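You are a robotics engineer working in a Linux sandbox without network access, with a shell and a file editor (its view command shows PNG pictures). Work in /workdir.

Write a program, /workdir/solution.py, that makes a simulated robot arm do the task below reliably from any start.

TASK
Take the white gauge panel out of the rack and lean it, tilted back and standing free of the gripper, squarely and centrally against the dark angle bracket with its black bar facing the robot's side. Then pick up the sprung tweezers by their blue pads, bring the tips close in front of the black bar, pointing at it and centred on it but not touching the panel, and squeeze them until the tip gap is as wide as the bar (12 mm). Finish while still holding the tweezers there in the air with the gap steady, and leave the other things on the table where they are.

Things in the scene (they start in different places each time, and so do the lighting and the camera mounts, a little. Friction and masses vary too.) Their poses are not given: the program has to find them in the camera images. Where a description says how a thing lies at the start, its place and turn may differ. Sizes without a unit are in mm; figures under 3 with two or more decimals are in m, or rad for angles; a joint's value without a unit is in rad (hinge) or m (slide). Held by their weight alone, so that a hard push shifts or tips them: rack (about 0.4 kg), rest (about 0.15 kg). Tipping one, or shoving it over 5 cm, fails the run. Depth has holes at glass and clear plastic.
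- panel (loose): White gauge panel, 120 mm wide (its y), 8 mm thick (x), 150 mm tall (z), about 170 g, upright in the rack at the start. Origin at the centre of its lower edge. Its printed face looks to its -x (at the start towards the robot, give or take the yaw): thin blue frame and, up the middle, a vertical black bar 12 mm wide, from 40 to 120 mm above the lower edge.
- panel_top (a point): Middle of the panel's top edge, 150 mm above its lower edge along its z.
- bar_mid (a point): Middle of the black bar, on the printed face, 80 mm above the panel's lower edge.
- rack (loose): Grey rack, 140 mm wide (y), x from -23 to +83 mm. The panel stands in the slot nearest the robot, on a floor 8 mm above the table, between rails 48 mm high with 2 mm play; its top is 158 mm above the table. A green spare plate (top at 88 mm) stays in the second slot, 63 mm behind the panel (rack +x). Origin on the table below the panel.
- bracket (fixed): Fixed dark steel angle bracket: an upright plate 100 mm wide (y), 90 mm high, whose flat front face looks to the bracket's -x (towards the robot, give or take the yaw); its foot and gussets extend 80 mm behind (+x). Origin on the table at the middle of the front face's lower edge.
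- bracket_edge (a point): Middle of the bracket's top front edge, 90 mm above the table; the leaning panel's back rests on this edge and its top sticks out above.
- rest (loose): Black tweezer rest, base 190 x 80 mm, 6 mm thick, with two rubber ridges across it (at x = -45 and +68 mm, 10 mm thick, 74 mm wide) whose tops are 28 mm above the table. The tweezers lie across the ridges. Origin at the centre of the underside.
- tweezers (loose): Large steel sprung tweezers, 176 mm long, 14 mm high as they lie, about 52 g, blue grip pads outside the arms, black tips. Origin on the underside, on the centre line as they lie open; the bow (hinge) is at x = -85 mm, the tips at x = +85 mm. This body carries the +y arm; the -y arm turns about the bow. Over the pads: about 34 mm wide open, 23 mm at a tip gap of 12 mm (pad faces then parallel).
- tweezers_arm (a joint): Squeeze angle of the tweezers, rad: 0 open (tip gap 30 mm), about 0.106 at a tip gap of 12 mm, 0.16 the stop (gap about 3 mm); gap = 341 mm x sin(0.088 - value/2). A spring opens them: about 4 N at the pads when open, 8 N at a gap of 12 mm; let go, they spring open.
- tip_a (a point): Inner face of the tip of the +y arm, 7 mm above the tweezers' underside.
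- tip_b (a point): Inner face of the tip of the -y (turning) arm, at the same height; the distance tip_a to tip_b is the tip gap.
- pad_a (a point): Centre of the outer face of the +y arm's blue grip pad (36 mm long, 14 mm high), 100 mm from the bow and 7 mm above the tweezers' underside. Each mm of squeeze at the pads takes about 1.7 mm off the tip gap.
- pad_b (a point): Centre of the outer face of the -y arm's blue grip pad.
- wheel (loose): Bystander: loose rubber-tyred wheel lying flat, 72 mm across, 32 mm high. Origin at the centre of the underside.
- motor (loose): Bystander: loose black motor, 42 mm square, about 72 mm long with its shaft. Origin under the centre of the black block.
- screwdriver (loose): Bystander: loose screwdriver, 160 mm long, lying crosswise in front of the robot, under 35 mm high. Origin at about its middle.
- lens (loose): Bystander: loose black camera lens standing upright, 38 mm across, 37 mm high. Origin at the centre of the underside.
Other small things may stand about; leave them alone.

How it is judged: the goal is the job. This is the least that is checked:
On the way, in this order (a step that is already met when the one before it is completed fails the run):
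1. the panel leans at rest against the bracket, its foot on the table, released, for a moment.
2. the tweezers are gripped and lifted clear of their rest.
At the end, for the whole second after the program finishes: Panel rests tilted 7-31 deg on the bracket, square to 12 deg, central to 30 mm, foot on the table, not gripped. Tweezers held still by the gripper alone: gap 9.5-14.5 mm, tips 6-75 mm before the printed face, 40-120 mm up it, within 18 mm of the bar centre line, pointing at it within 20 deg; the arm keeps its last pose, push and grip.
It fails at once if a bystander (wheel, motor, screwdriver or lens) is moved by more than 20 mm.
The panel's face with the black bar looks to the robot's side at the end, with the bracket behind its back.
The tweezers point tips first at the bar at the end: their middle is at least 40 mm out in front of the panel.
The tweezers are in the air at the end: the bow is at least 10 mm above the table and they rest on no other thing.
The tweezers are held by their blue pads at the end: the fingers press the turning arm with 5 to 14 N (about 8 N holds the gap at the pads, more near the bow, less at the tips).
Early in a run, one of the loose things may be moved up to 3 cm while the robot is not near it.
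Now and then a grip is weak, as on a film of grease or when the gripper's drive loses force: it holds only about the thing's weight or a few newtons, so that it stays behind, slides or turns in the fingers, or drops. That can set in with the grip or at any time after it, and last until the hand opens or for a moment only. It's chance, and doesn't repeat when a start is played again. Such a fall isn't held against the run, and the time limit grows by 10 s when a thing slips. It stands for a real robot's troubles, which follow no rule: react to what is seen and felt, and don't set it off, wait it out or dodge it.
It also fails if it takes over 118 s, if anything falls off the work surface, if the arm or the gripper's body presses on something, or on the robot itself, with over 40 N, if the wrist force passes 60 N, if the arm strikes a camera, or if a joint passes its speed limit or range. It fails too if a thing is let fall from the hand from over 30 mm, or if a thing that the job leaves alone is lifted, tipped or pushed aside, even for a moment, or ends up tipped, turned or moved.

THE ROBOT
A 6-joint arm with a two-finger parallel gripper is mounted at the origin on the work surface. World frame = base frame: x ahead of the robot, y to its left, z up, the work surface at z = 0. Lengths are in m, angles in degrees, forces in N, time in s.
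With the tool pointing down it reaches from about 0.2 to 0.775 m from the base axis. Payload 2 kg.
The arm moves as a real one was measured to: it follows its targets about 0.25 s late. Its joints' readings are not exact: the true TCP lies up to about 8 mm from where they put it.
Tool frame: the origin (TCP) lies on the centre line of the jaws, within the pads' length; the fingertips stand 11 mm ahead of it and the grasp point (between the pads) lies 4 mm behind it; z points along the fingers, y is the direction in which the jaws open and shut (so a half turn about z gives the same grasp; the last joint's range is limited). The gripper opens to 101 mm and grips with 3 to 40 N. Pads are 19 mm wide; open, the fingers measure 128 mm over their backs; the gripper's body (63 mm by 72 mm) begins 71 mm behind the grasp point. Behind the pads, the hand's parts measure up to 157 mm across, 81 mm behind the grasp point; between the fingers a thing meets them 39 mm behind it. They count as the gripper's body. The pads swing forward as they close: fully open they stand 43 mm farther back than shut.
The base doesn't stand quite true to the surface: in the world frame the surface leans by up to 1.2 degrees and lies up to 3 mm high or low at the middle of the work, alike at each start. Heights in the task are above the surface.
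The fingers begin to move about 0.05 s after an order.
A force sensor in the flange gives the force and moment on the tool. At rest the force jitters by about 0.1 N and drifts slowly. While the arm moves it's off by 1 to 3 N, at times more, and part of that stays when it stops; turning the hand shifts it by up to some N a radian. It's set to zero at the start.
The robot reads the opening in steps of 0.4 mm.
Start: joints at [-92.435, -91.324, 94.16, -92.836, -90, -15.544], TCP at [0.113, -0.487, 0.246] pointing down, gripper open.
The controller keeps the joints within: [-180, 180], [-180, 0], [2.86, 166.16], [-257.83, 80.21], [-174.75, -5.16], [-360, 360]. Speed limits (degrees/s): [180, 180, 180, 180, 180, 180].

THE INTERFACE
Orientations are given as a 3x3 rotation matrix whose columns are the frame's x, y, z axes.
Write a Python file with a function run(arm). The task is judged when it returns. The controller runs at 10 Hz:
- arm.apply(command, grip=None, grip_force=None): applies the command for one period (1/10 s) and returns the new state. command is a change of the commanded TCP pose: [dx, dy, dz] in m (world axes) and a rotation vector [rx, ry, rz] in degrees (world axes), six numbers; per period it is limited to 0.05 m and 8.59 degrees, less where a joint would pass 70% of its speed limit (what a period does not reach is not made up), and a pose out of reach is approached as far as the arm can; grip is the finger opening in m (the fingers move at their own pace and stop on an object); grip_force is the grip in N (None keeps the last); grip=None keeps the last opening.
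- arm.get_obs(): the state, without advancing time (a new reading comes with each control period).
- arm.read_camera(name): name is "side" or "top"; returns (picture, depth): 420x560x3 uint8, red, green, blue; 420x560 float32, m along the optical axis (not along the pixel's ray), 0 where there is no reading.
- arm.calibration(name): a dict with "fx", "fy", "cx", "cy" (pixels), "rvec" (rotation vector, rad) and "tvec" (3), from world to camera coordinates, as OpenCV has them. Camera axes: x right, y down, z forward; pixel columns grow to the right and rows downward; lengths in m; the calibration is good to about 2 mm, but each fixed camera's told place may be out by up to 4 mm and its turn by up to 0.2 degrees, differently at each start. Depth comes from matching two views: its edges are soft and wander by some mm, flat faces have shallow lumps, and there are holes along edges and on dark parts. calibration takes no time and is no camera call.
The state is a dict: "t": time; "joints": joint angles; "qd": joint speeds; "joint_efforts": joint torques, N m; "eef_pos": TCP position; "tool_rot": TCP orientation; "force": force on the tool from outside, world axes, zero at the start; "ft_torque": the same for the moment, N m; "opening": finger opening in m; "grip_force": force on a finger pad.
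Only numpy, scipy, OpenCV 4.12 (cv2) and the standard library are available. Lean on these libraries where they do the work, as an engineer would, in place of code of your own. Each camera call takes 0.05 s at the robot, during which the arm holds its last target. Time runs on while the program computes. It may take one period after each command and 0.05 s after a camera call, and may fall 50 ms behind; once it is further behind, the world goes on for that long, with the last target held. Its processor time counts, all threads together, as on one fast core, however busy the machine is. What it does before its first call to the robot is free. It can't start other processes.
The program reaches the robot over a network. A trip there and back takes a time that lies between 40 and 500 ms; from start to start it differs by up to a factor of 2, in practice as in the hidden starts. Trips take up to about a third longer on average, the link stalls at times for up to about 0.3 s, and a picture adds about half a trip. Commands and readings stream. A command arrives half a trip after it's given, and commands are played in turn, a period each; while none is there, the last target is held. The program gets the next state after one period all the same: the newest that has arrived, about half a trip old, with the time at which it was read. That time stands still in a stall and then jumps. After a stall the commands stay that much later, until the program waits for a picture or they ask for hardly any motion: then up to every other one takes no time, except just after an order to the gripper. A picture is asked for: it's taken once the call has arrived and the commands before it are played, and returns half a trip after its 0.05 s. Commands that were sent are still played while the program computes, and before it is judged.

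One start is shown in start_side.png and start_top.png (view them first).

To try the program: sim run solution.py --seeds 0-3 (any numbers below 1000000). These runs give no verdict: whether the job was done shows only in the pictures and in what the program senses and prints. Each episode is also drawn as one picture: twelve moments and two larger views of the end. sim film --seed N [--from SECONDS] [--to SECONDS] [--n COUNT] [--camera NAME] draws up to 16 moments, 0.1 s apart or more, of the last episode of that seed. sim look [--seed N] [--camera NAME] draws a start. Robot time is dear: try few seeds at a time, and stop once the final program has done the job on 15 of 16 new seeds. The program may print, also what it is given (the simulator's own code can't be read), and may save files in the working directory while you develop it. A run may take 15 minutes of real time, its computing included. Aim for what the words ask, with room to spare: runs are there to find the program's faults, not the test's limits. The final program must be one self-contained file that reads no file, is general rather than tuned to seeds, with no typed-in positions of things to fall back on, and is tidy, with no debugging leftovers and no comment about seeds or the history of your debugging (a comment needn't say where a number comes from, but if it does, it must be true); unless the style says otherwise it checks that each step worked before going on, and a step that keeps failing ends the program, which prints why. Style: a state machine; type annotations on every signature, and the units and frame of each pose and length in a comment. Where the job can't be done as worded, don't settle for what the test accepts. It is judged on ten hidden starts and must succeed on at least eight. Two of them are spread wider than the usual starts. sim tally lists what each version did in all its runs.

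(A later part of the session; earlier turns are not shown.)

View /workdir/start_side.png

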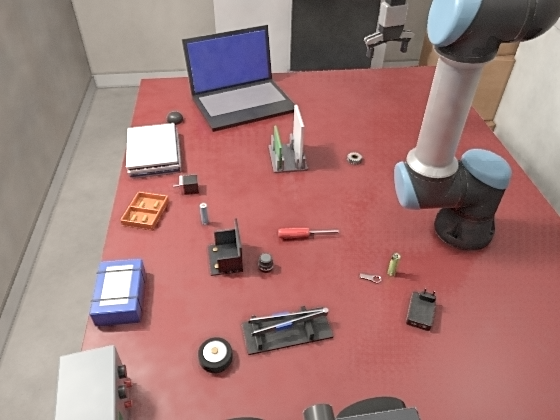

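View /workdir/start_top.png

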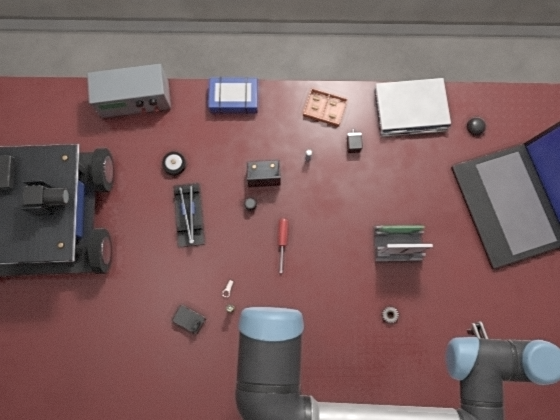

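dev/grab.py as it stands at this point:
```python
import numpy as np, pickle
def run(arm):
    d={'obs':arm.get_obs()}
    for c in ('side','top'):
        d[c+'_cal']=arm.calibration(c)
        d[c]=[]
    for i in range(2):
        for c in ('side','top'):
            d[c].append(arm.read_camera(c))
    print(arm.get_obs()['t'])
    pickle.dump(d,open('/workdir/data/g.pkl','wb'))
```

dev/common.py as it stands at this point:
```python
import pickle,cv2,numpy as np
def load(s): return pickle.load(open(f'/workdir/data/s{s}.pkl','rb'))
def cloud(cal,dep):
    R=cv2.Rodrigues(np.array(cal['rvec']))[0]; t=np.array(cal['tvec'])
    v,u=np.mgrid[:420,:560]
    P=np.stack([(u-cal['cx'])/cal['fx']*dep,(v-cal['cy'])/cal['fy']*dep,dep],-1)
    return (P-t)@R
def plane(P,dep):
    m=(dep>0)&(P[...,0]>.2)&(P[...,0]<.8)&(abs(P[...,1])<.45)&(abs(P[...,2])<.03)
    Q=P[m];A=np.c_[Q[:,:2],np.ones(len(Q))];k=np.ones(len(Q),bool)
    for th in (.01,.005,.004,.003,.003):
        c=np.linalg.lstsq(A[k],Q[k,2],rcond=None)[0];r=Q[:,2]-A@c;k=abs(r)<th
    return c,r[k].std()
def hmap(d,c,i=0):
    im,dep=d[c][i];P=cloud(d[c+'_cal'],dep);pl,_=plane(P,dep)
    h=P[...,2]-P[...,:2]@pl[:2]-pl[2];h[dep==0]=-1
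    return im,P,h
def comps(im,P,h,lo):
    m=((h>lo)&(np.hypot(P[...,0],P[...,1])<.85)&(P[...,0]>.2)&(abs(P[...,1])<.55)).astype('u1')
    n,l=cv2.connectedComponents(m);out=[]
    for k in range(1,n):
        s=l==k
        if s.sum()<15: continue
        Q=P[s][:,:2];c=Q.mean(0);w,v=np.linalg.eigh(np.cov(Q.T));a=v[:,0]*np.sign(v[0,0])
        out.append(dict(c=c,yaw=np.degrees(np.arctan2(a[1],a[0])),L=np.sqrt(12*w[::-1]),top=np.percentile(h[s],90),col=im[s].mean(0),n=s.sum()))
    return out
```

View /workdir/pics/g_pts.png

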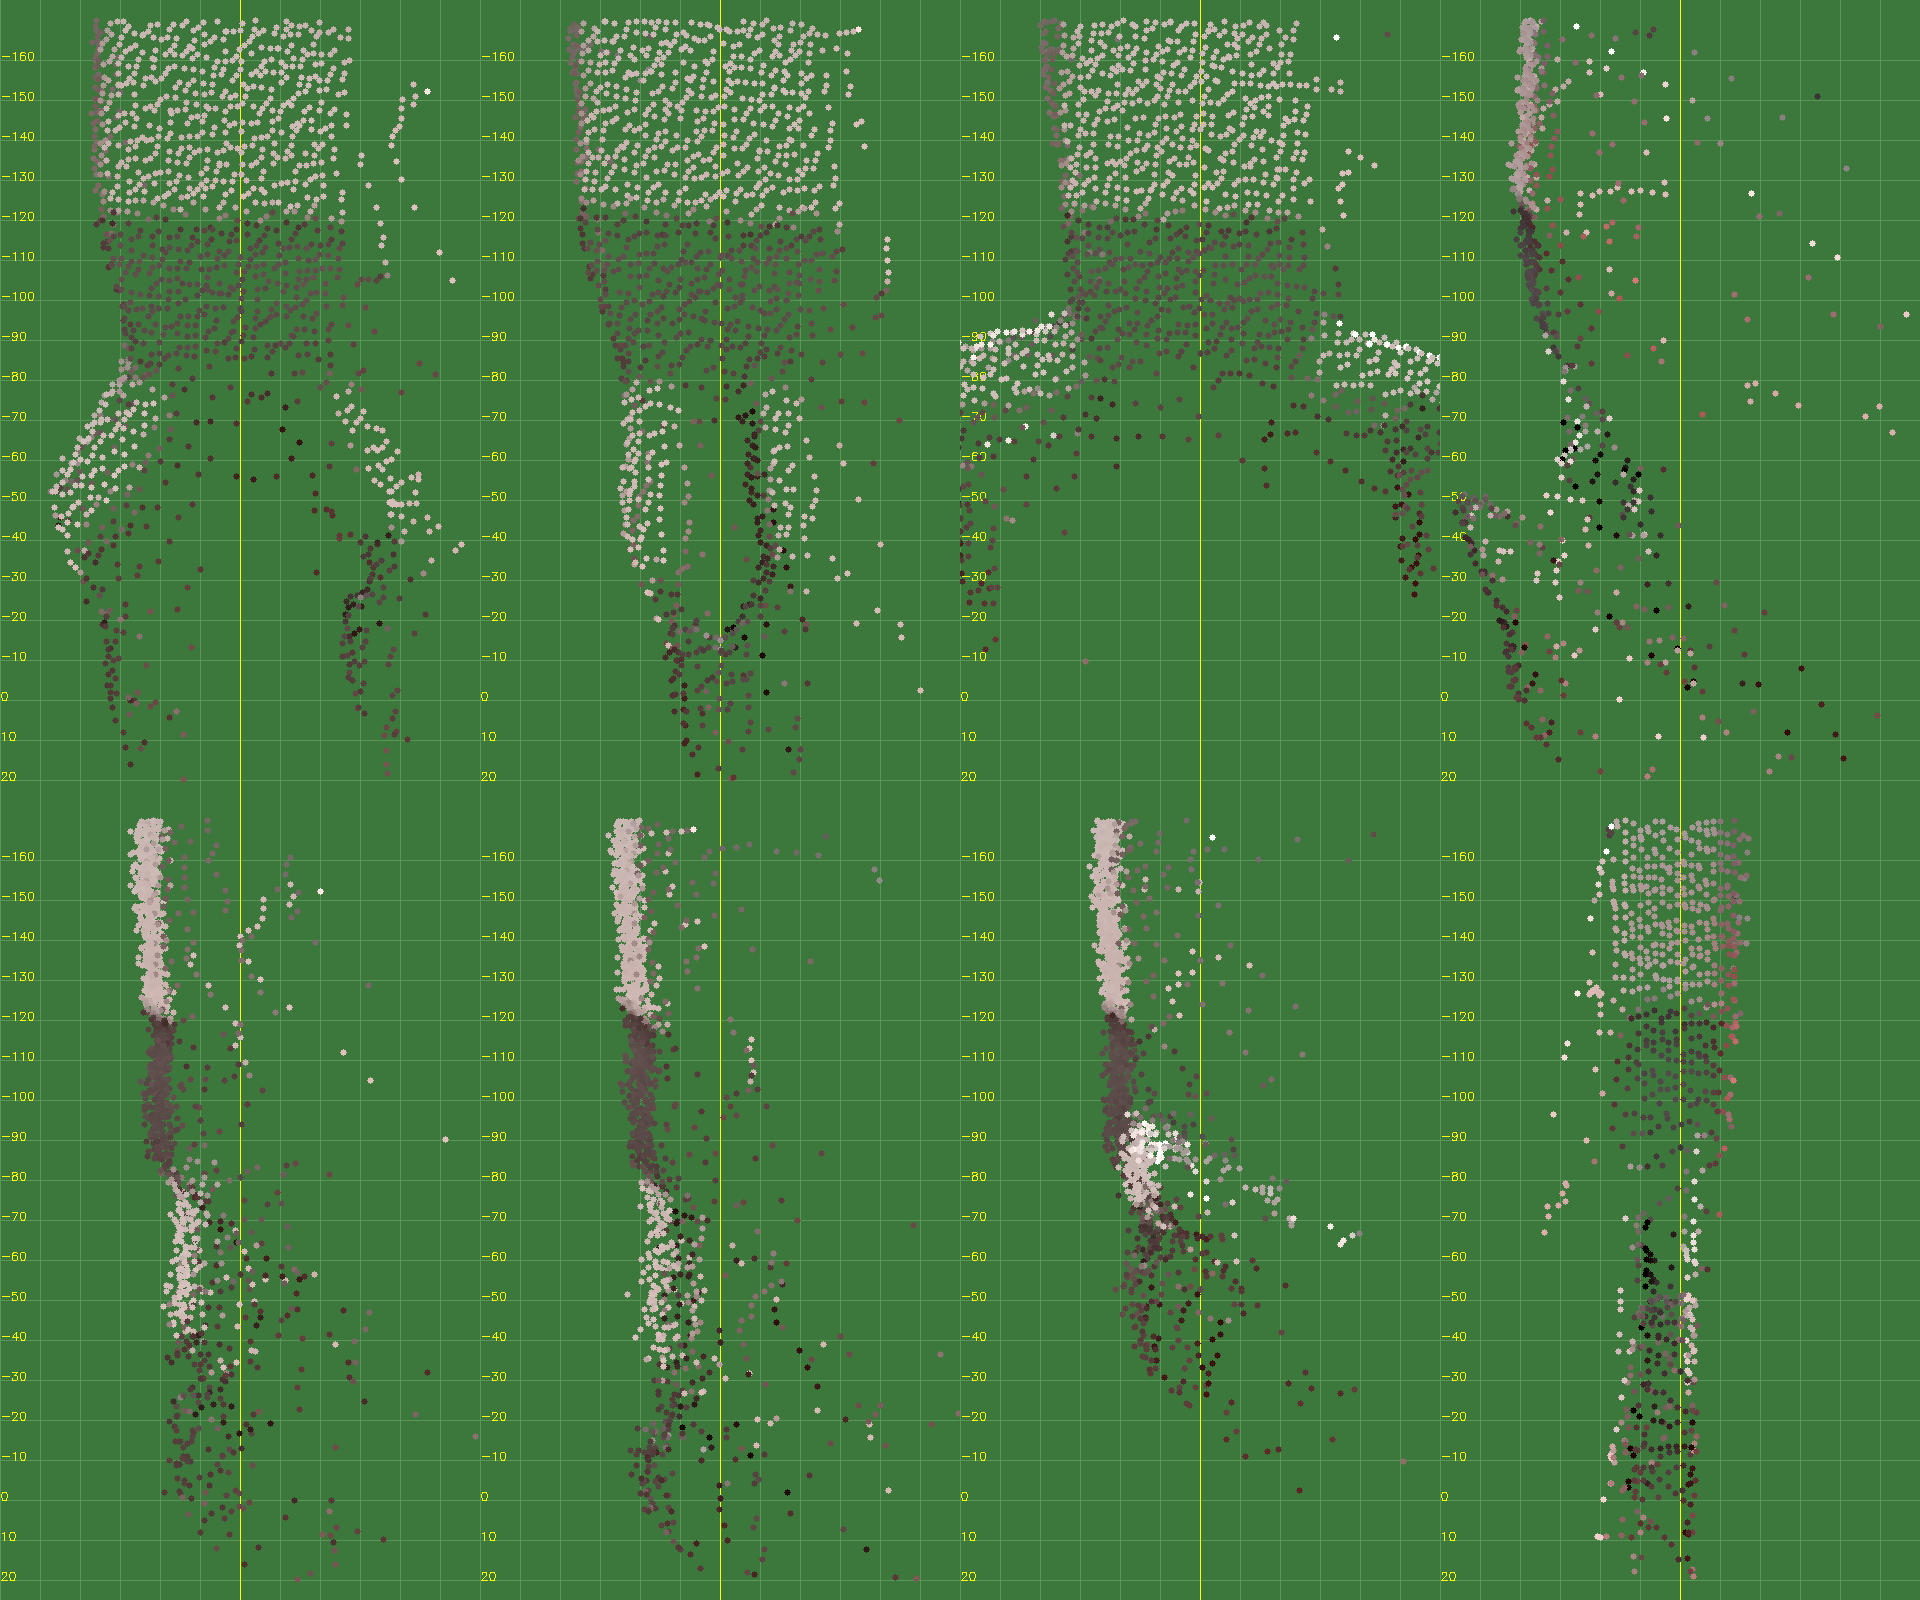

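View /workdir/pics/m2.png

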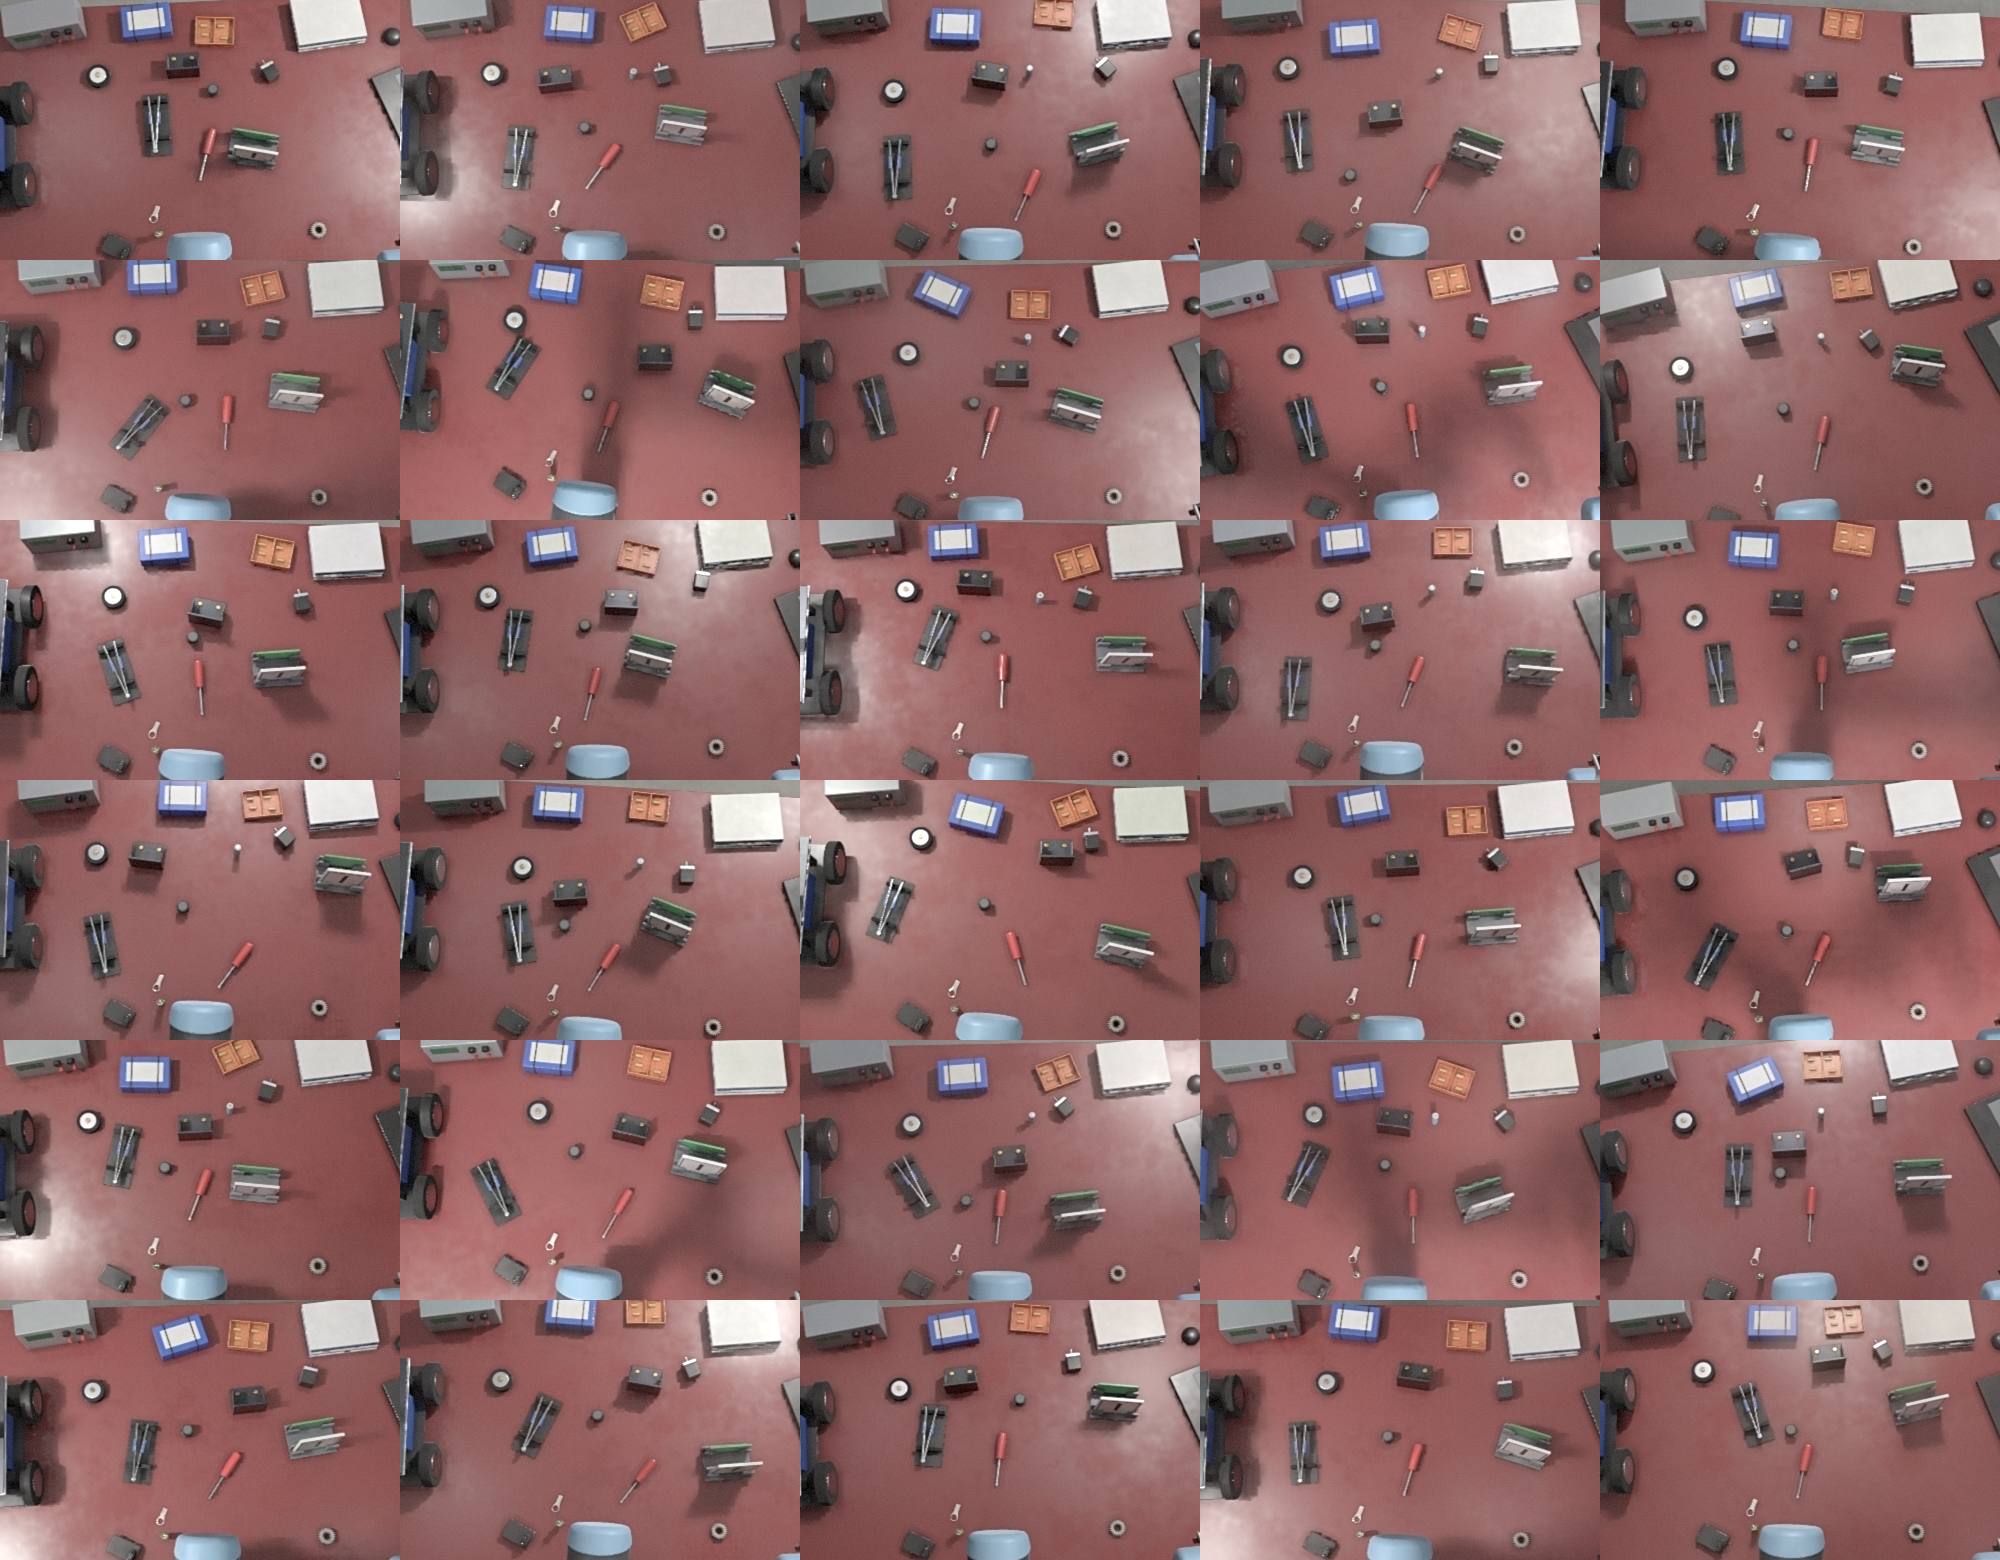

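```bash
cd /workdir; for s in 12 22 25 36 23 29; do sim run dev/grab.py --seeds $s >/dev/null; mv data/g.pkl data/s$s.pkl; done
cat > dev/part1.py <<'E'
"""Lean the gauge panel on the bracket, then hold the tweezers at a 12 mm gap before its bar.

Lengths are in m, angles in rad, forces in N and times in s unless a name says otherwise.
Frames:
  base   the robot's base; used only inside Robot and Camera.
  table  the base frame levelled so that the work surface is z = 0; the default for all poses.
  tool   origin at the TCP, z along the fingers, y along the jaws' travel.
  panel, bracket, tweezers   the things' own frames, as the task describes them.
"""
from __future__ import annotations

import itertools
from dataclasses import dataclass
from enum import Enum, auto
from typing import Any, Callable, Sequence

import cv2
import numpy as np
from scipy.spatial.transform import Rotation

Array = np.ndarray
Box = tuple[Sequence[float], Sequence[float]]  # lowest and highest corner, m, in its owner's frame
DEG = np.pi / 180
UP = np.array([0.0, 0.0, 1.0])

# The things, in m, each in its own frame.
PANEL_THICKNESS, PANEL_WIDTH, PANEL_HEIGHT = 0.008, 0.120, 0.150
PANEL_BOX: Box = ((-0.004, -0.060, 0.0), (0.004, 0.060, PANEL_HEIGHT))
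BAR_MID = 0.080
RACK_FLOOR, RACK_RAILS = 0.008, 0.048
BRACKET_HEIGHT = 0.090
BRACKET_BOXES: list[Box] = [((0.0, -0.05, 0.0), (0.006, 0.05, BRACKET_HEIGHT)),
                            ((0.0, -0.05, 0.0), (0.080, 0.05, 0.006))]
REST_BASE, REST_TOP = 0.006, 0.028
TWEEZERS_HEIGHT, BOW_X, PAD_X, TIP_X = 0.014, -0.085, 0.015, 0.085
GAP_OPEN, GAP_GOAL = 0.030, 0.012
PADS_AT_GOAL = 0.023  # width over the blue pads at GAP_GOAL
GAP_PER_PADS = 1.7

# The hand, in m, in the tool frame.
HOUSING: Box = ((-0.018, -0.033, -0.175), (0.018, 0.033, -0.121))  # the light part of its body
FINGER_HALF_WIDTH, FINGER_THICKNESS, FINGER_LENGTH = 0.0095, 0.010, 0.026
FINGERTIP_BY_OPENING = ((0.0, 0.023, 0.034, 0.050, 0.070, 0.100),
                        (0.011, 0.009, 0.007, 0.003, -0.005, -0.032))

# Where things are looked for, in m, in the table frame.
WORK_X, WORK_Y = (0.20, 0.82), (-0.55, 0.52)


class StepFailed(Exception):
    """A step did not work; the message says why."""


# ---------------------------------------------------------------- geometry

@dataclass(frozen=True)
class Pose:
    """A frame within its parent: origin p (m) and rotation r, whose columns are its axes."""
    p: Array
    r: Array

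    def __matmul__(self, other: Pose) -> Pose:
        return Pose(self.p + self.r @ other.p, self.r @ other.r)

    def inverse(self) -> Pose:
        return Pose(-self.r.T @ self.p, self.r.T)

    def apply(self, points: Array | Sequence[float]) -> Array:
        """Points (m) from this frame into the parent frame."""
        return np.asarray(points) @ self.r.T + self.p

    def shifted(self, by: Array) -> Pose:
        """This pose moved by a vector (m) of the parent frame."""
        return Pose(self.p + by, self.r)

    @property
    def yaw(self) -> float:
        return float(np.arctan2(self.r[1, 0], self.r[0, 0]))

    @property
    def pitch(self) -> float:
        """How far the x axis points below level, which is how far an upright thing leans back."""
        return float(-np.arcsin(self.r[2, 0]))


def pose(x: float = 0.0, y: float = 0.0, z: float = 0.0,
         yaw: float = 0.0, pitch: float = 0.0, roll: float = 0.0) -> Pose:
    """A pose from its origin (m) and its turns (rad) about z, the new y and the new x."""
    return Pose(np.array([x, y, z], float), Rotation.from_euler("ZYX", [yaw, pitch, roll]).as_matrix())


def turn_between(a: Pose, b: Pose) -> Array:
    """Rotation vector (rad, parent axes) that turns a into b."""
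    return Rotation.from_matrix(b.r @ a.r.T).as_rotvec()


def in_work_area(points: Array) -> Array:
    """Which points (m, table frame) lie over the work area."""
    x, y = points[..., 0], points[..., 1]
    return (WORK_X[0] < x) & (x < WORK_X[1]) & (WORK_Y[0] < y) & (y < WORK_Y[1])


def fit_surface(points: Array) -> Array:
    """Slopes and intercept (m) of the plane z = a x + b y + c of the table in points (m, base frame)."""
    points = points[in_work_area(points) & (np.abs(points[..., 2]) < 0.03)][::3].astype(float)
    design = np.c_[points[:, :2], np.ones(len(points))]
    on_plane = np.ones(len(points), bool)
    for band in (0.010, 0.006, 0.005, 0.005):
        plane = np.linalg.lstsq(design[on_plane], points[on_plane, 2], rcond=None)[0]
        on_plane = np.abs(design @ plane - points[:, 2]) < band
    return plane


def levelling(plane: Array) -> Pose:
    """The base frame within the table frame, for a surface as fit_surface gives it."""
    turn = Rotation.align_vectors([UP], [[-plane[0], -plane[1], 1.0]])[0].as_matrix()
    middle = np.array([np.mean(WORK_X), np.mean(WORK_Y), 0.0])
    return Pose(middle - turn @ (middle + UP * (plane @ [*middle[:2], 1.0])), turn)


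def fingertip(opening: float) -> float:
    """The fingertips' z (m, tool frame) at a jaw opening (m)."""
    return float(np.interp(opening, *FINGERTIP_BY_OPENING))


# ---------------------------------------------------------------- pictures

class View:
    """One picture with depth, and the pose of its camera (m, table frame)."""

    def __init__(self, matrix: Array, mount: Pose, colour: Array, depth: Array) -> None:
        self.matrix, self.mount = matrix, mount
        self.red, self.green, self.blue = cv2.split(cv2.GaussianBlur(colour.astype(np.float32), (0, 0), 0.6))
        self.depth = np.where(depth > 0, depth, np.nan).astype(np.float32)

    def cloud(self) -> Array:
        """The point (m, table frame) of each pixel; NaN where there is no depth."""
        rows, cols = np.indices(self.depth.shape)
        rays = np.dstack([cols, rows, np.ones_like(rows)]) @ np.linalg.inv(self.matrix).T
        return self.mount.apply(rays * self.depth[..., None])

    def sample(self, image: Array, points: Array) -> Array:
        """An image's values where an M x N array of points (m, table frame) is seen; NaN outside it."""
        to_camera = self.mount.inverse()
        projection = self.matrix @ np.c_[to_camera.r, to_camera.p]
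        pixels = cv2.perspectiveTransform(np.ascontiguousarray(points, np.float32), projection)
        return cv2.remap(image, pixels, None, cv2.INTER_LINEAR, borderValue=np.nan)


@dataclass
class Cue:
    """Pairs of points (m, a thing's frame); the image is higher at the inner than at the outer ones."""
    view: View
    image: Array
    inner: Array
    outer: Array
    weight: float = 1.0
    either_way: bool = False  # any step counts, for a thing seen against whatever lies behind it


def agreement(cues: list[Cue], origins: Array, turns: Array) -> Array:
    """How well the cues are met, from -1 to 1, at each of many poses (m, table frame)."""
    total = np.zeros(len(origins))
    for cue in cues:
        pairs = np.vstack([cue.inner, cue.outer]).astype(np.float32)
        points = pairs @ turns.transpose(0, 2, 1).astype(np.float32) + origins[:, None].astype(np.float32)
        inner, outer = np.hsplit(cue.view.sample(cue.image, points), 2)
        step = np.abs(inner - outer) if cue.either_way else inner - outer
        total += cue.weight * np.nansum(step / (np.abs(step) + 25.0), axis=1) / len(cue.inner)
    return total / sum(cue.weight for cue in cues)


def fit(cues: list[Cue], guess: Pose, pivot: Sequence[float] = (0.0, 0.0, 0.0),
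        **spans: float) -> tuple[Pose, float]:
    """The pose (table frame) near a guess that best meets the cues, and its agreement.

    spans gives the search range to either side for any of x, y, z (m) and yaw, pitch, roll (rad),
    along and about the thing's own axes; it turns about pivot (m, its own frame).
    """
    names = ("x", "y", "z", "yaw", "pitch", "roll")
    span = np.array([spans.get(name, 0.0) for name in names])
    step = np.array([0.003] * 3 + [3 * DEG] * 3) * (span > 0)
    centre = np.asarray(pivot)

    def best_of(changes: Array) -> tuple[Array, Pose, float]:
        turns = guess.r @ Rotation.from_euler("ZYX", changes[:, 3:]).as_matrix()
        origins = guess.apply(changes[:, :3] + centre) - turns @ centre
        scores = agreement(cues, origins, turns)
        best = int(np.argmax(scores))
        return changes[best], Pose(origins[best], turns[best]), float(scores[best])

    def grid(counts: Array) -> Array:
        return np.array(list(itertools.product(*(range(-n, n + 1) for n in counts))))

    change, found, score = best_of(grid(np.ceil(span / np.maximum(step, 1e-9)).astype(int)) * step)
    around = grid((span > 0).astype(int)) * step
    for scale in (0.5, 0.5, 0.25, 0.25, 0.125):
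        change, found, score = best_of(change + scale * around)
    return found, score


def hits_box(eye: Array, points: Array, box: Box) -> Array:
    """Which rays from the eye through the points meet a box (all in m, in the box's frame)."""
    crossings = (np.array(box)[:, None] - eye) / (points - eye + 1e-12)
    return crossings.min(axis=0).max(axis=1) < crossings.max(axis=0).min(axis=1)


def outline(view: View, at: Pose, boxes: list[Box], hidden_by: Sequence[Box] = ()) -> tuple[Array, Array]:
    """Points (m, the thing's frame) just inside and outside the outline of boxes seen at a pose."""
    eye = at.inverse().apply(view.mount.p)
    pixel = np.linalg.norm(eye) / view.matrix[0, 0]
    inner, outer = [], []
    for box in boxes:
        corners = np.array(box)
        for axis, side_a, side_b in itertools.product(range(3), (0, 1), (0, 1)):
            a, b = (axis + 1) % 3, (axis + 2) % 3
            count = int(np.clip((corners[1, axis] - corners[0, axis]) / 0.007, 2, 14))
            edge = np.zeros((count, 3))
            edge[:, axis] = np.linspace(*corners[:, axis], 2 * count + 1)[1::2]
            edge[:, a], edge[:, b] = corners[side_a, a], corners[side_b, b]
            across = np.cross(edge[0] - eye, np.eye(3)[axis])
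            across *= pixel / np.linalg.norm(across) * np.sign(across @ (edge[0] - corners.mean(axis=0)))
            blocked = [hits_box(eye, edge + 0.1 * across, other) for other in (*boxes, *hidden_by)]
            edge = edge[~np.any(blocked, axis=0)]
            inner.append(edge - 0.8 * across)
            outer.append(edge + 0.8 * across)
    return np.vstack(inner), np.vstack(outer)


def upright_plates(view: View, lowest: float, top: float, width: float) -> list[tuple[Pose, Array]]:
    """Rough foot poses (table frame) and mean colours of plates of a given top height and width (m)."""
    cloud = view.cloud()
    count, labels = cv2.connectedComponents((in_work_area(cloud) & (cloud[..., 2] > lowest)).astype(np.uint8))
    plates = []
    for label in np.flatnonzero(np.bincount(labels.ravel(), minlength=count)[1:] > 20) + 1:
        mask = labels == label
        points = cloud[mask]
        variances, axes = np.linalg.eigh(np.cov(points[:, :2].T))
        thickness, length = np.sqrt(12 * variances)
        if abs(np.percentile(points[:, 2], 90) + 0.007 - top) < 0.018 and thickness < 0.03 \
                and 0.6 * width < length < 1.4 * width:
            colour = np.array([channel[mask].mean() for channel in (view.red, view.green, view.blue)])
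            plates.append((pose(*points[:, :2].mean(axis=0), yaw=np.arctan(axes[1, 0] / axes[0, 0])), colour))
    return plates


def fit_bracket(view: View, guess: Pose) -> tuple[Pose, float]:
    """The bracket's pose (table frame) near a guess, from its dark outline."""
    cue = Cue(view, -view.red, *outline(view, guess, BRACKET_BOXES))
    return fit([cue], guess, x=0.015, y=0.021, yaw=9 * DEG)


def panel_cues(view: View, at: Pose, hidden_below: float = 0.0) -> list[Cue]:
    """The white panel's outline above a height (m, panel frame), and the bright strip of its top."""
    inner, outer = outline(view, at, [PANEL_BOX])
    shown = inner[:, 2] > hidden_below - 0.003
    strip: Box = ((*PANEL_BOX[0][:2], PANEL_HEIGHT - 1e-4), PANEL_BOX[1])
    return [Cue(view, view.green, inner[shown], outer[shown]),
            Cue(view, view.green, *outline(view, at, [strip]), weight=0.5)]


def tweezers_cues(view: View, gap: float, hidden: Array | None = None) -> list[Cue]:
    """The bright arms, bow and blue pads of tweezers at a tip gap (m), leaving out hidden pixels."""
    def on_arms(x: Sequence[float] | Array, outward: float, z: float = TWEEZERS_HEIGHT) -> Array:
        x = np.asarray(x)
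        y = gap / 2 * (x - BOW_X) / (TIP_X - BOW_X) + outward
        return np.vstack([np.c_[x, side * y, np.full(len(x), z)] for side in (1, -1)])

    bright, blue = view.green, 2 * (view.blue - view.green)
    if hidden is not None:
        bright, blue = (np.where(hidden, np.float32(np.nan), image) for image in (bright, blue))
    along, apart = np.linspace(-0.075, 0.070, 12), np.linspace(0.040, 0.070, 3)
    round_bow = np.array([[-0.009, 0.0, 0.0], [-0.006, 0.007, 0.0], [-0.006, -0.007, 0.0]])
    bow = np.tile([BOW_X, 0.0, TWEEZERS_HEIGHT], (3, 1))
    ends = np.array([-1.0, 1.0])
    return [Cue(view, bright, np.vstack([on_arms(along, 0.0015), on_arms(apart, 0.0015)]),
                np.vstack([on_arms(along, 0.0065), on_arms(apart, -0.0035)])),
            Cue(view, bright, bow, bow + round_bow, weight=0.25),
            Cue(view, blue, on_arms(PAD_X + 0.012 * ends, 0.006, 0.011),
                on_arms(PAD_X + 0.024 * ends, 0.006, 0.011), weight=0.5)]


def find_tweezers(views: list[View]) -> tuple[Pose, float]:
    """The pose (table frame) of the tweezers as they lie, on their rest or on the table."""
    cues, pads = [], []
    for view in views:
        cloud = view.cloud()
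        cues += tweezers_cues(view, GAP_OPEN, hidden=cloud[..., 2] > 0.07)
        blue = (view.blue - np.maximum(view.green, view.red) > 12) & in_work_area(cloud) & (cloud[..., 2] < 0.06)
        count, labels, stats, _ = cv2.connectedComponentsWithStats(blue.astype(np.uint8))
        pads += [np.median(cloud[labels == label], axis=0)
                 for label in range(1, count) if 8 < stats[label, cv2.CC_STAT_AREA] < 400]
    if not pads:
        raise StepFailed("no blue pads to be seen")
    yaws = Rotation.from_euler("z", np.arange(0, 360, 4)[:, None], degrees=True).as_matrix()
    starts = list(itertools.product(np.linspace(-0.018, 0.018, 13), (0.0, REST_TOP)))
    turns = np.tile(yaws, (len(starts), 1, 1))
    offsets = np.vstack([UP * z - yaws @ [PAD_X, y, 0.0] for y, z in starts])
    guesses = []
    for pad in pads:
        origins = pad * [1, 1, 0] + offsets
        scores = agreement(cues, origins, turns)
        best = int(np.argmax(scores))
        guesses.append((scores[best], Pose(origins[best], turns[best])))
    guess = max(guesses, key=lambda entry: entry[0])[1]
    return fit(cues, guess, x=0.012, y=0.003, z=0.006, yaw=3 * DEG)


def find_hand(view: View, told: Pose, opening: float, with_fingers: bool) -> tuple[Pose, float]:
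    """The tool's pose (table frame) as the camera sees it, near where the joints put it."""
    eye = told.inverse().apply(view.mount.p)
    low, high = np.array(HOUSING)
    inner, outer = outline(view, told, [HOUSING])
    on_rim = inner[:, 2] > high[2] - 0.003
    on_sides = ~on_rim & (inner[:, 2] > low[2] + 0.008)
    cues = [Cue(view, view.green, inner[on_rim], outer[on_rim]),
            Cue(view, view.green, inner[on_sides], outer[on_sides], either_way=True)]
    if with_fingers:
        tip, near, far = fingertip(opening), opening / 2, opening / 2 + FINGER_THICKNESS
        fingers = [((-FINGER_HALF_WIDTH, y0, tip - FINGER_LENGTH), (FINGER_HALF_WIDTH, y1, tip))
                   for y0, y1 in ((near, far), (-far, -near))]
        inner, outer = outline(view, told, fingers)
        shown = inner[:, 2] > tip - FINGER_LENGTH + 0.003
        cues.append(Cue(view, -view.red, inner[shown], outer[shown]))

    # The outline places the hand across the line of sight, the housing's depth along it.
    sight = Pose(told.p, Rotation.align_vectors([told.p - view.mount.p], [UP])[0].as_matrix())
    tool_in_sight = sight.inverse() @ told
    for cue in cues:
        cue.inner, cue.outer = tool_in_sight.apply(cue.inner), tool_in_sight.apply(cue.outer)
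    axis = int(np.argmax(np.abs(eye[:2]) / high[:2]))
    face = np.zeros((9, 9, 3))
    face[..., axis] = np.sign(eye[axis]) * high[axis]
    face[..., 1 - axis] = np.linspace(-1, 1, 9) * (high[1 - axis] - 0.011)
    face[..., 2] = np.linspace(low[2] + 0.015, high[2] - 0.003, 9)[:, None]
    for span in (0.018, 0.003):
        sight, score = fit(cues, sight, x=span, y=span)
        points = (sight @ tool_in_sight).apply(face)
        beyond = view.sample(view.depth, points) - view.mount.inverse().apply(points)[..., 2]
        if np.isfinite(beyond).mean() < 0.3:
            return told, 0.0
        ray = points.mean(axis=(0, 1)) - view.mount.p
        sight = sight.shifted(ray * np.nanmedian(beyond) / (ray @ view.mount.r[:, 2]))
    return sight @ tool_in_sight, score


def free_depth(views: list[View], bracket: Pose) -> float:
    """How far (m) the table is clear in front of the bracket's face, over the panel's width."""
    ahead, across = np.arange(0.012, 0.060, 0.001), np.arange(-0.064, 0.065, 0.001)
    spots = bracket.apply(np.dstack([*np.meshgrid(-ahead, across, indexing="ij"),
                                     np.zeros((len(ahead), len(across)))]))
    seen_bare = np.zeros(spots.shape[:2], bool)
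    for view in views:
        redness = view.sample((view.red - view.green) / (view.red + view.green + 1), spots)
        seen_bare |= redness > 0.6 * np.nanpercentile(redness, 70)
    taken = cv2.morphologyEx((~seen_bare).astype(np.uint8), cv2.MORPH_OPEN, np.ones((3, 3), np.uint8))
    depth = ahead[taken.any(axis=1)].min(initial=ahead[-1])
    return float(depth)
E
cat > dev/t1.py <<'E'
import sys,time,glob
from part1 import *
from common import load
np.set_printoptions(precision=1,suppress=True,linewidth=200)
def mk(d,c,i=0,mount=None,shot=None):
    cal=d[c+'_cal'];K=np.array([[cal['fx'],0,cal['cx']],[0,cal['fy'],cal['cy']],[0,0,1]])
    m=Pose(np.array(cal['tvec']),cv2.Rodrigues(np.array(cal['rvec']))[0]).inverse()
    v=View(K,m,*d[c][i]);pl=fit_surface(v.cloud());v.mount=levelling(pl)@m;v.rgb=d[c][i][0];v.pl=pl
    return v
def draw(v,items,centre,h=40,k=5):
    pr=lambda P:(lambda q:q[...,:2]/q[...,2:])(v.mount.inverse().apply(P)@v.matrix.T)
    c=pr(centre).round().astype(int)
    im=cv2.copyMakeBorder(v.rgb,200,200,200,200,0)[c[1]+200-h:c[1]+200+h,c[0]+200-h:c[0]+200+h,::-1]
    im=cv2.resize(im,None,fx=k,fy=k,interpolation=cv2.INTER_CUBIC)
    for P in items:
        for q in pr(P): cv2.circle(im,tuple(((q-c+h+.5)*k).astype(int)),1,(0,255,0),-1)
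    return im
fmt=lambda p:f'{p.p*1e3} {p.yaw/DEG:.1f}'
if __name__=='__main__':
  rows=[]
  for s in [*range(12),12,22,25,36,23,29]:
    d=load(s);t0=time.time();T,S=mk(d,'top'),mk(d,'side')
    cands=[p for p,c in upright_plates(T,.06,.09,.1) if c[1]<c[0]+5 and c[1]<130]+[p for p,c in upright_plates(S,.06,.09,.1) if c[1]<c[0]+5 and c[1]<130]
    bt,st=max((fit_bracket(T,c) for c in cands),key=lambda e:e[1]);bs,ss=fit_bracket(S,bt)
    T.mount=T.mount.shifted(bs.p-bt.p);t1=time.time()
    g=upright_plates(T,.125,.158,.12)[0][0].shifted(UP*.008)
    pt,s1=fit(panel_cues(T,g,.045),g,x=.009,y=.024,yaw=6*DEG);ps,s2=fit(panel_cues(S,pt,.045),pt,x=.036,y=.036,yaw=9*DEG);t2=time.time()
    tw,s3=find_tweezers([T,S]);t3=time.time()
    a,sa=fit(tweezers_cues(T,.03),pose(*tw.p[:2],.028,tw.yaw),x=.006,y=.006,yaw=.05);b,sb=fit(tweezers_cues(S,.03),pose(*tw.p[:2],.028,tw.yaw),x=.006,y=.006,yaw=.05)
    print(s,len(cands),'B',fmt(bs),(bs.p-bt.p)[:2]*1e3,f'{(bs.yaw-bt.yaw)/DEG:.1f} {st:.2f} {ss:.2f} free {free_depth([T,S],bs)*1e3:.0f}| P',fmt(ps),(ps.p-pt.p)[:2]*1e3,f'{(ps.yaw-pt.yaw)/DEG:.1f} {s1:.2f} {s2:.2f} | T',fmt(tw),(b.p-a.p)[:2]*1e3,f'{s3:.2f} {sa:.2f} {sb:.2f} | {t1-t0:.2f} {t2-t1:.2f} {t3-t2:.2f}')
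    r=[]
    for v in (T,S):
        r.append(draw(v,[bs.apply(np.mean(outline(v,bs,BRACKET_BOXES),0))],bs.apply([.01,0,.03]),32))
        r.append(draw(v,[ps.apply((c.inner+c.outer)/2) for c in panel_cues(v,ps,.045)],ps.apply([0,0,.1]),32))
        r.append(draw(v,[tw.apply(c.inner) for c in tweezers_cues(v,.03)],tw.p,53,3));r[-1]=cv2.resize(r[-1],(320,320))
    rows.append(np.hstack(r))
  cv2.imwrite('pics/t1.png',np.vstack([rows[i] for i in (0,2,6,10,13)]))
E
python3 dev/t1.py
```

View /workdir/pics/t1.png

```text
0 2 B [546.8  30.4   0. ] -2.1 [ 3.  -7.9] 9.0 0.49 0.41 free 59| P [ 377.  -331.4    8. ] -19.5 [-7.7  5.2] 0.7 0.72 0.76 | T [501.7 269.7  25.4] -20.7 [-5.4  4.8] 0.67 0.64 0.75 | 0.07 0.04 0.05
1 2 B [ 650.7 -165.8    0. ] 2.0 [ 4.5 -6.4] 1.9 0.48 0.48 free 59| P [ 485.9 -124.7    8. ] 17.5 [-2.7  1.1] 0.0 0.71 0.71 | T [466.5 356.7  29.5] 0.0 [ 0.4 -1.1] 0.69 0.61 0.76 | 0.07 0.04 0.05
2 2 B [624.3  21.1   0. ] -7.9 [ 0.4 -0.1] 0.4 0.48 0.49 free 32| P [ 550.3 -203.2    8. ] -15.8 [0.5 4.2] 1.1 0.67 0.74 | T [464.6 189.4  24.6] -17.5 [0.2 3.1] 0.73 0.69 0.77 | 0.06 0.03 0.04
3 2 B [ 673.9 -124.2    0. ] 3.9 [-2.2 -2.3] 1.9 0.46 0.41 free 59| P [ 526.5 -298.8    8. ] 3.6 [-0.5  4.9] 2.2 0.69 0.78 | T [509.2 208.2  21.6] -3.3 [1.8 5.5] 0.70 0.66 0.74 | 0.06 0.04 0.04
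4 3 B [647.2 102.5   0. ] 0.4 [5.7 4. ] 1.5 0.45 0.35 free 59| P [ 615.1 -257.6    8. ] -16.3 [0.5 0.2] 1.5 0.75 0.73 | T [425.6 247.4  29.5] -12.0 [-0.3 -1.5] 0.66 0.61 0.72 | 0.07 0.04 0.05
5 2 B [701.5  14.4   0. ] -6.8 [-0.9 -1. ] -1.1 0.52 0.49 free 59| P [ 398.4 -155.5    8. ] -8.6 [ 1.4 -0.6] 0.8 0.72 0.77 | T [469.9 300.1  29.1] -4.4 [ 1.8 -1.3] 0.68 0.58 0.78 | 0.07 0.04 0.05
6 2 B [600.5  40.4   0. ] 9.5 [4.9 5.2] 1.5 0.47 0.46 free 59| P [ 545.5 -168.7    8. ] -4.8 [-3.4 -0.4] 0.7 0.66 0.69 | T [446.8 371.5  23.5] 25.1 [0.4 3.5] 0.70 0.61 0.79 | 0.07 0.04 0.04
7 2 B [687.2  26.6   0. ] -2.9 [-3.   3.3] 3.0 0.41 0.46 free 59| P [ 458.7 -270.7    8. ] -11.2 [ 4.3 -1.4] 1.5 0.68 0.73 | T [507.2 160.5  28. ] -7.3 [ 4.8 -0.6] 0.66 0.63 0.71 | 0.07 0.04 0.05
8 2 B [606.9 -88.    0. ] -6.0 [-0.8 -1.5] -2.6 0.46 0.40 free 57| P [ 465.  -174.6    8. ] 11.2 [-3.2  2.4] 0.0 0.69 0.50 | T [480.  117.6  28.8] -9.5 [-1.2 -0.6] 0.67 0.65 0.70 | 0.07 0.04 0.05
9 2 B [619.  -28.4   0. ] -9.6 [-5.   1.7] 0.4 0.52 0.46 free 59| P [ 503.1 -283.9    8. ] 11.3 [ 1.7 -0.8] 0.0 0.67 0.70 | T [467.3 217.6  29.9] 26.9 [ 0.2 -1.2] 0.71 0.67 0.74 | 0.07 0.04 0.05
10 3 B [597.  170.8   0. ] 1.7 [2.3 1.8] 4.5 0.46 0.38 free 59| P [ 413.9 -328.8    8. ] -13.6 [-3.5  1.3] 1.5 0.64 0.71 | T [422.3 389.5  22.8] 19.6 [-4.3  2. ] 0.66 0.56 0.78 | 0.07 0.03 0.05
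11 1 B [608.2 -86.1   0. ] 0.6 [10.2 -1.2] -1.1 0.53 0.40 free 59| P [ 391.2 -315.8    8. ] -18.0 [-1.7 -1.4] 1.5 0.69 0.55 | T [487.6 132.8  26.9] 15.6 [-0.7  1. ] 0.67 0.65 0.69 | 0.06 0.04 0.04
12 2 B [703.9  40.2   0. ] 0.9 [1.9 0.4] -1.1 0.51 0.48 free 50| P [ 442.3 -152.5    8. ] -9.9 [ -2.8 -11.3] 2.2 0.58 0.46 | T [556.6 130.   27.2] -0.4 [-1.9  0.8] 0.65 0.68 0.63 | 0.07 0.04 0.04
22 2 B [604.2   4.7   0. ] -7.7 [-4.5  4.7] 3.0 0.37 0.36 free 30| P [ 453.2 -211.2    8. ] 6.1 [ 3.2 -1.6] 0.4 0.69 0.73 | T [456.  253.2  32.9] 24.0 [ 4.6 -2.1] 0.68 0.66 0.72 | 0.07 0.04 0.05
25 2 B [577.1  68.5   0. ] 11.5 [5.8 1.4] 1.1 0.37 0.35 free 37| P [ 428.  -383.5    8. ] -5.7 [-5.1 -3.1] -2.2 0.53 0.76 | T [397.1 316.8  23.1] -2.5 [-0.6  4.5] 0.65 0.59 0.72 | 0.07 0.04 0.05
36 1 B [574.2  11.5   0. ] -1.6 [6.1 3.2] -0.4 0.36 0.47 free 59| P [ 442.6 -359.7    8. ] -4.7 [-6.9  2.5] 0.0 0.59 0.76 | T [532.2 170.5  29.1] -4.4 [-5.3 -0.3] 0.65 0.60 0.71 | 0.06 0.04 0.04
23 2 B [622.4 -63.    0. ] -3.4 [-1.4  1.2] 0.0 0.39 0.39 free 59| P [ 466.1 -137.1    8. ] -14.5 [ 2.5 -0.7] 1.9 0.57 0.63 | T [547.  258.3  26.1] -6.1 [0.2 1.5] 0.70 0.65 0.76 | 0.07 0.04 0.05
29 2 B [ 678.5 -140.1    0. ] 2.7 [-0.5 -5.7] 0.4 0.39 0.30 free 59| P [ 414.3 -341.4    8. ] -9.6 [-3.8  4.4] -0.4 0.67 0.79 | T [511.6 342.9  22.4] -13.1 [0.3 4.6] 0.73 0.67 0.79 | 0.08 0.04 0.05
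```

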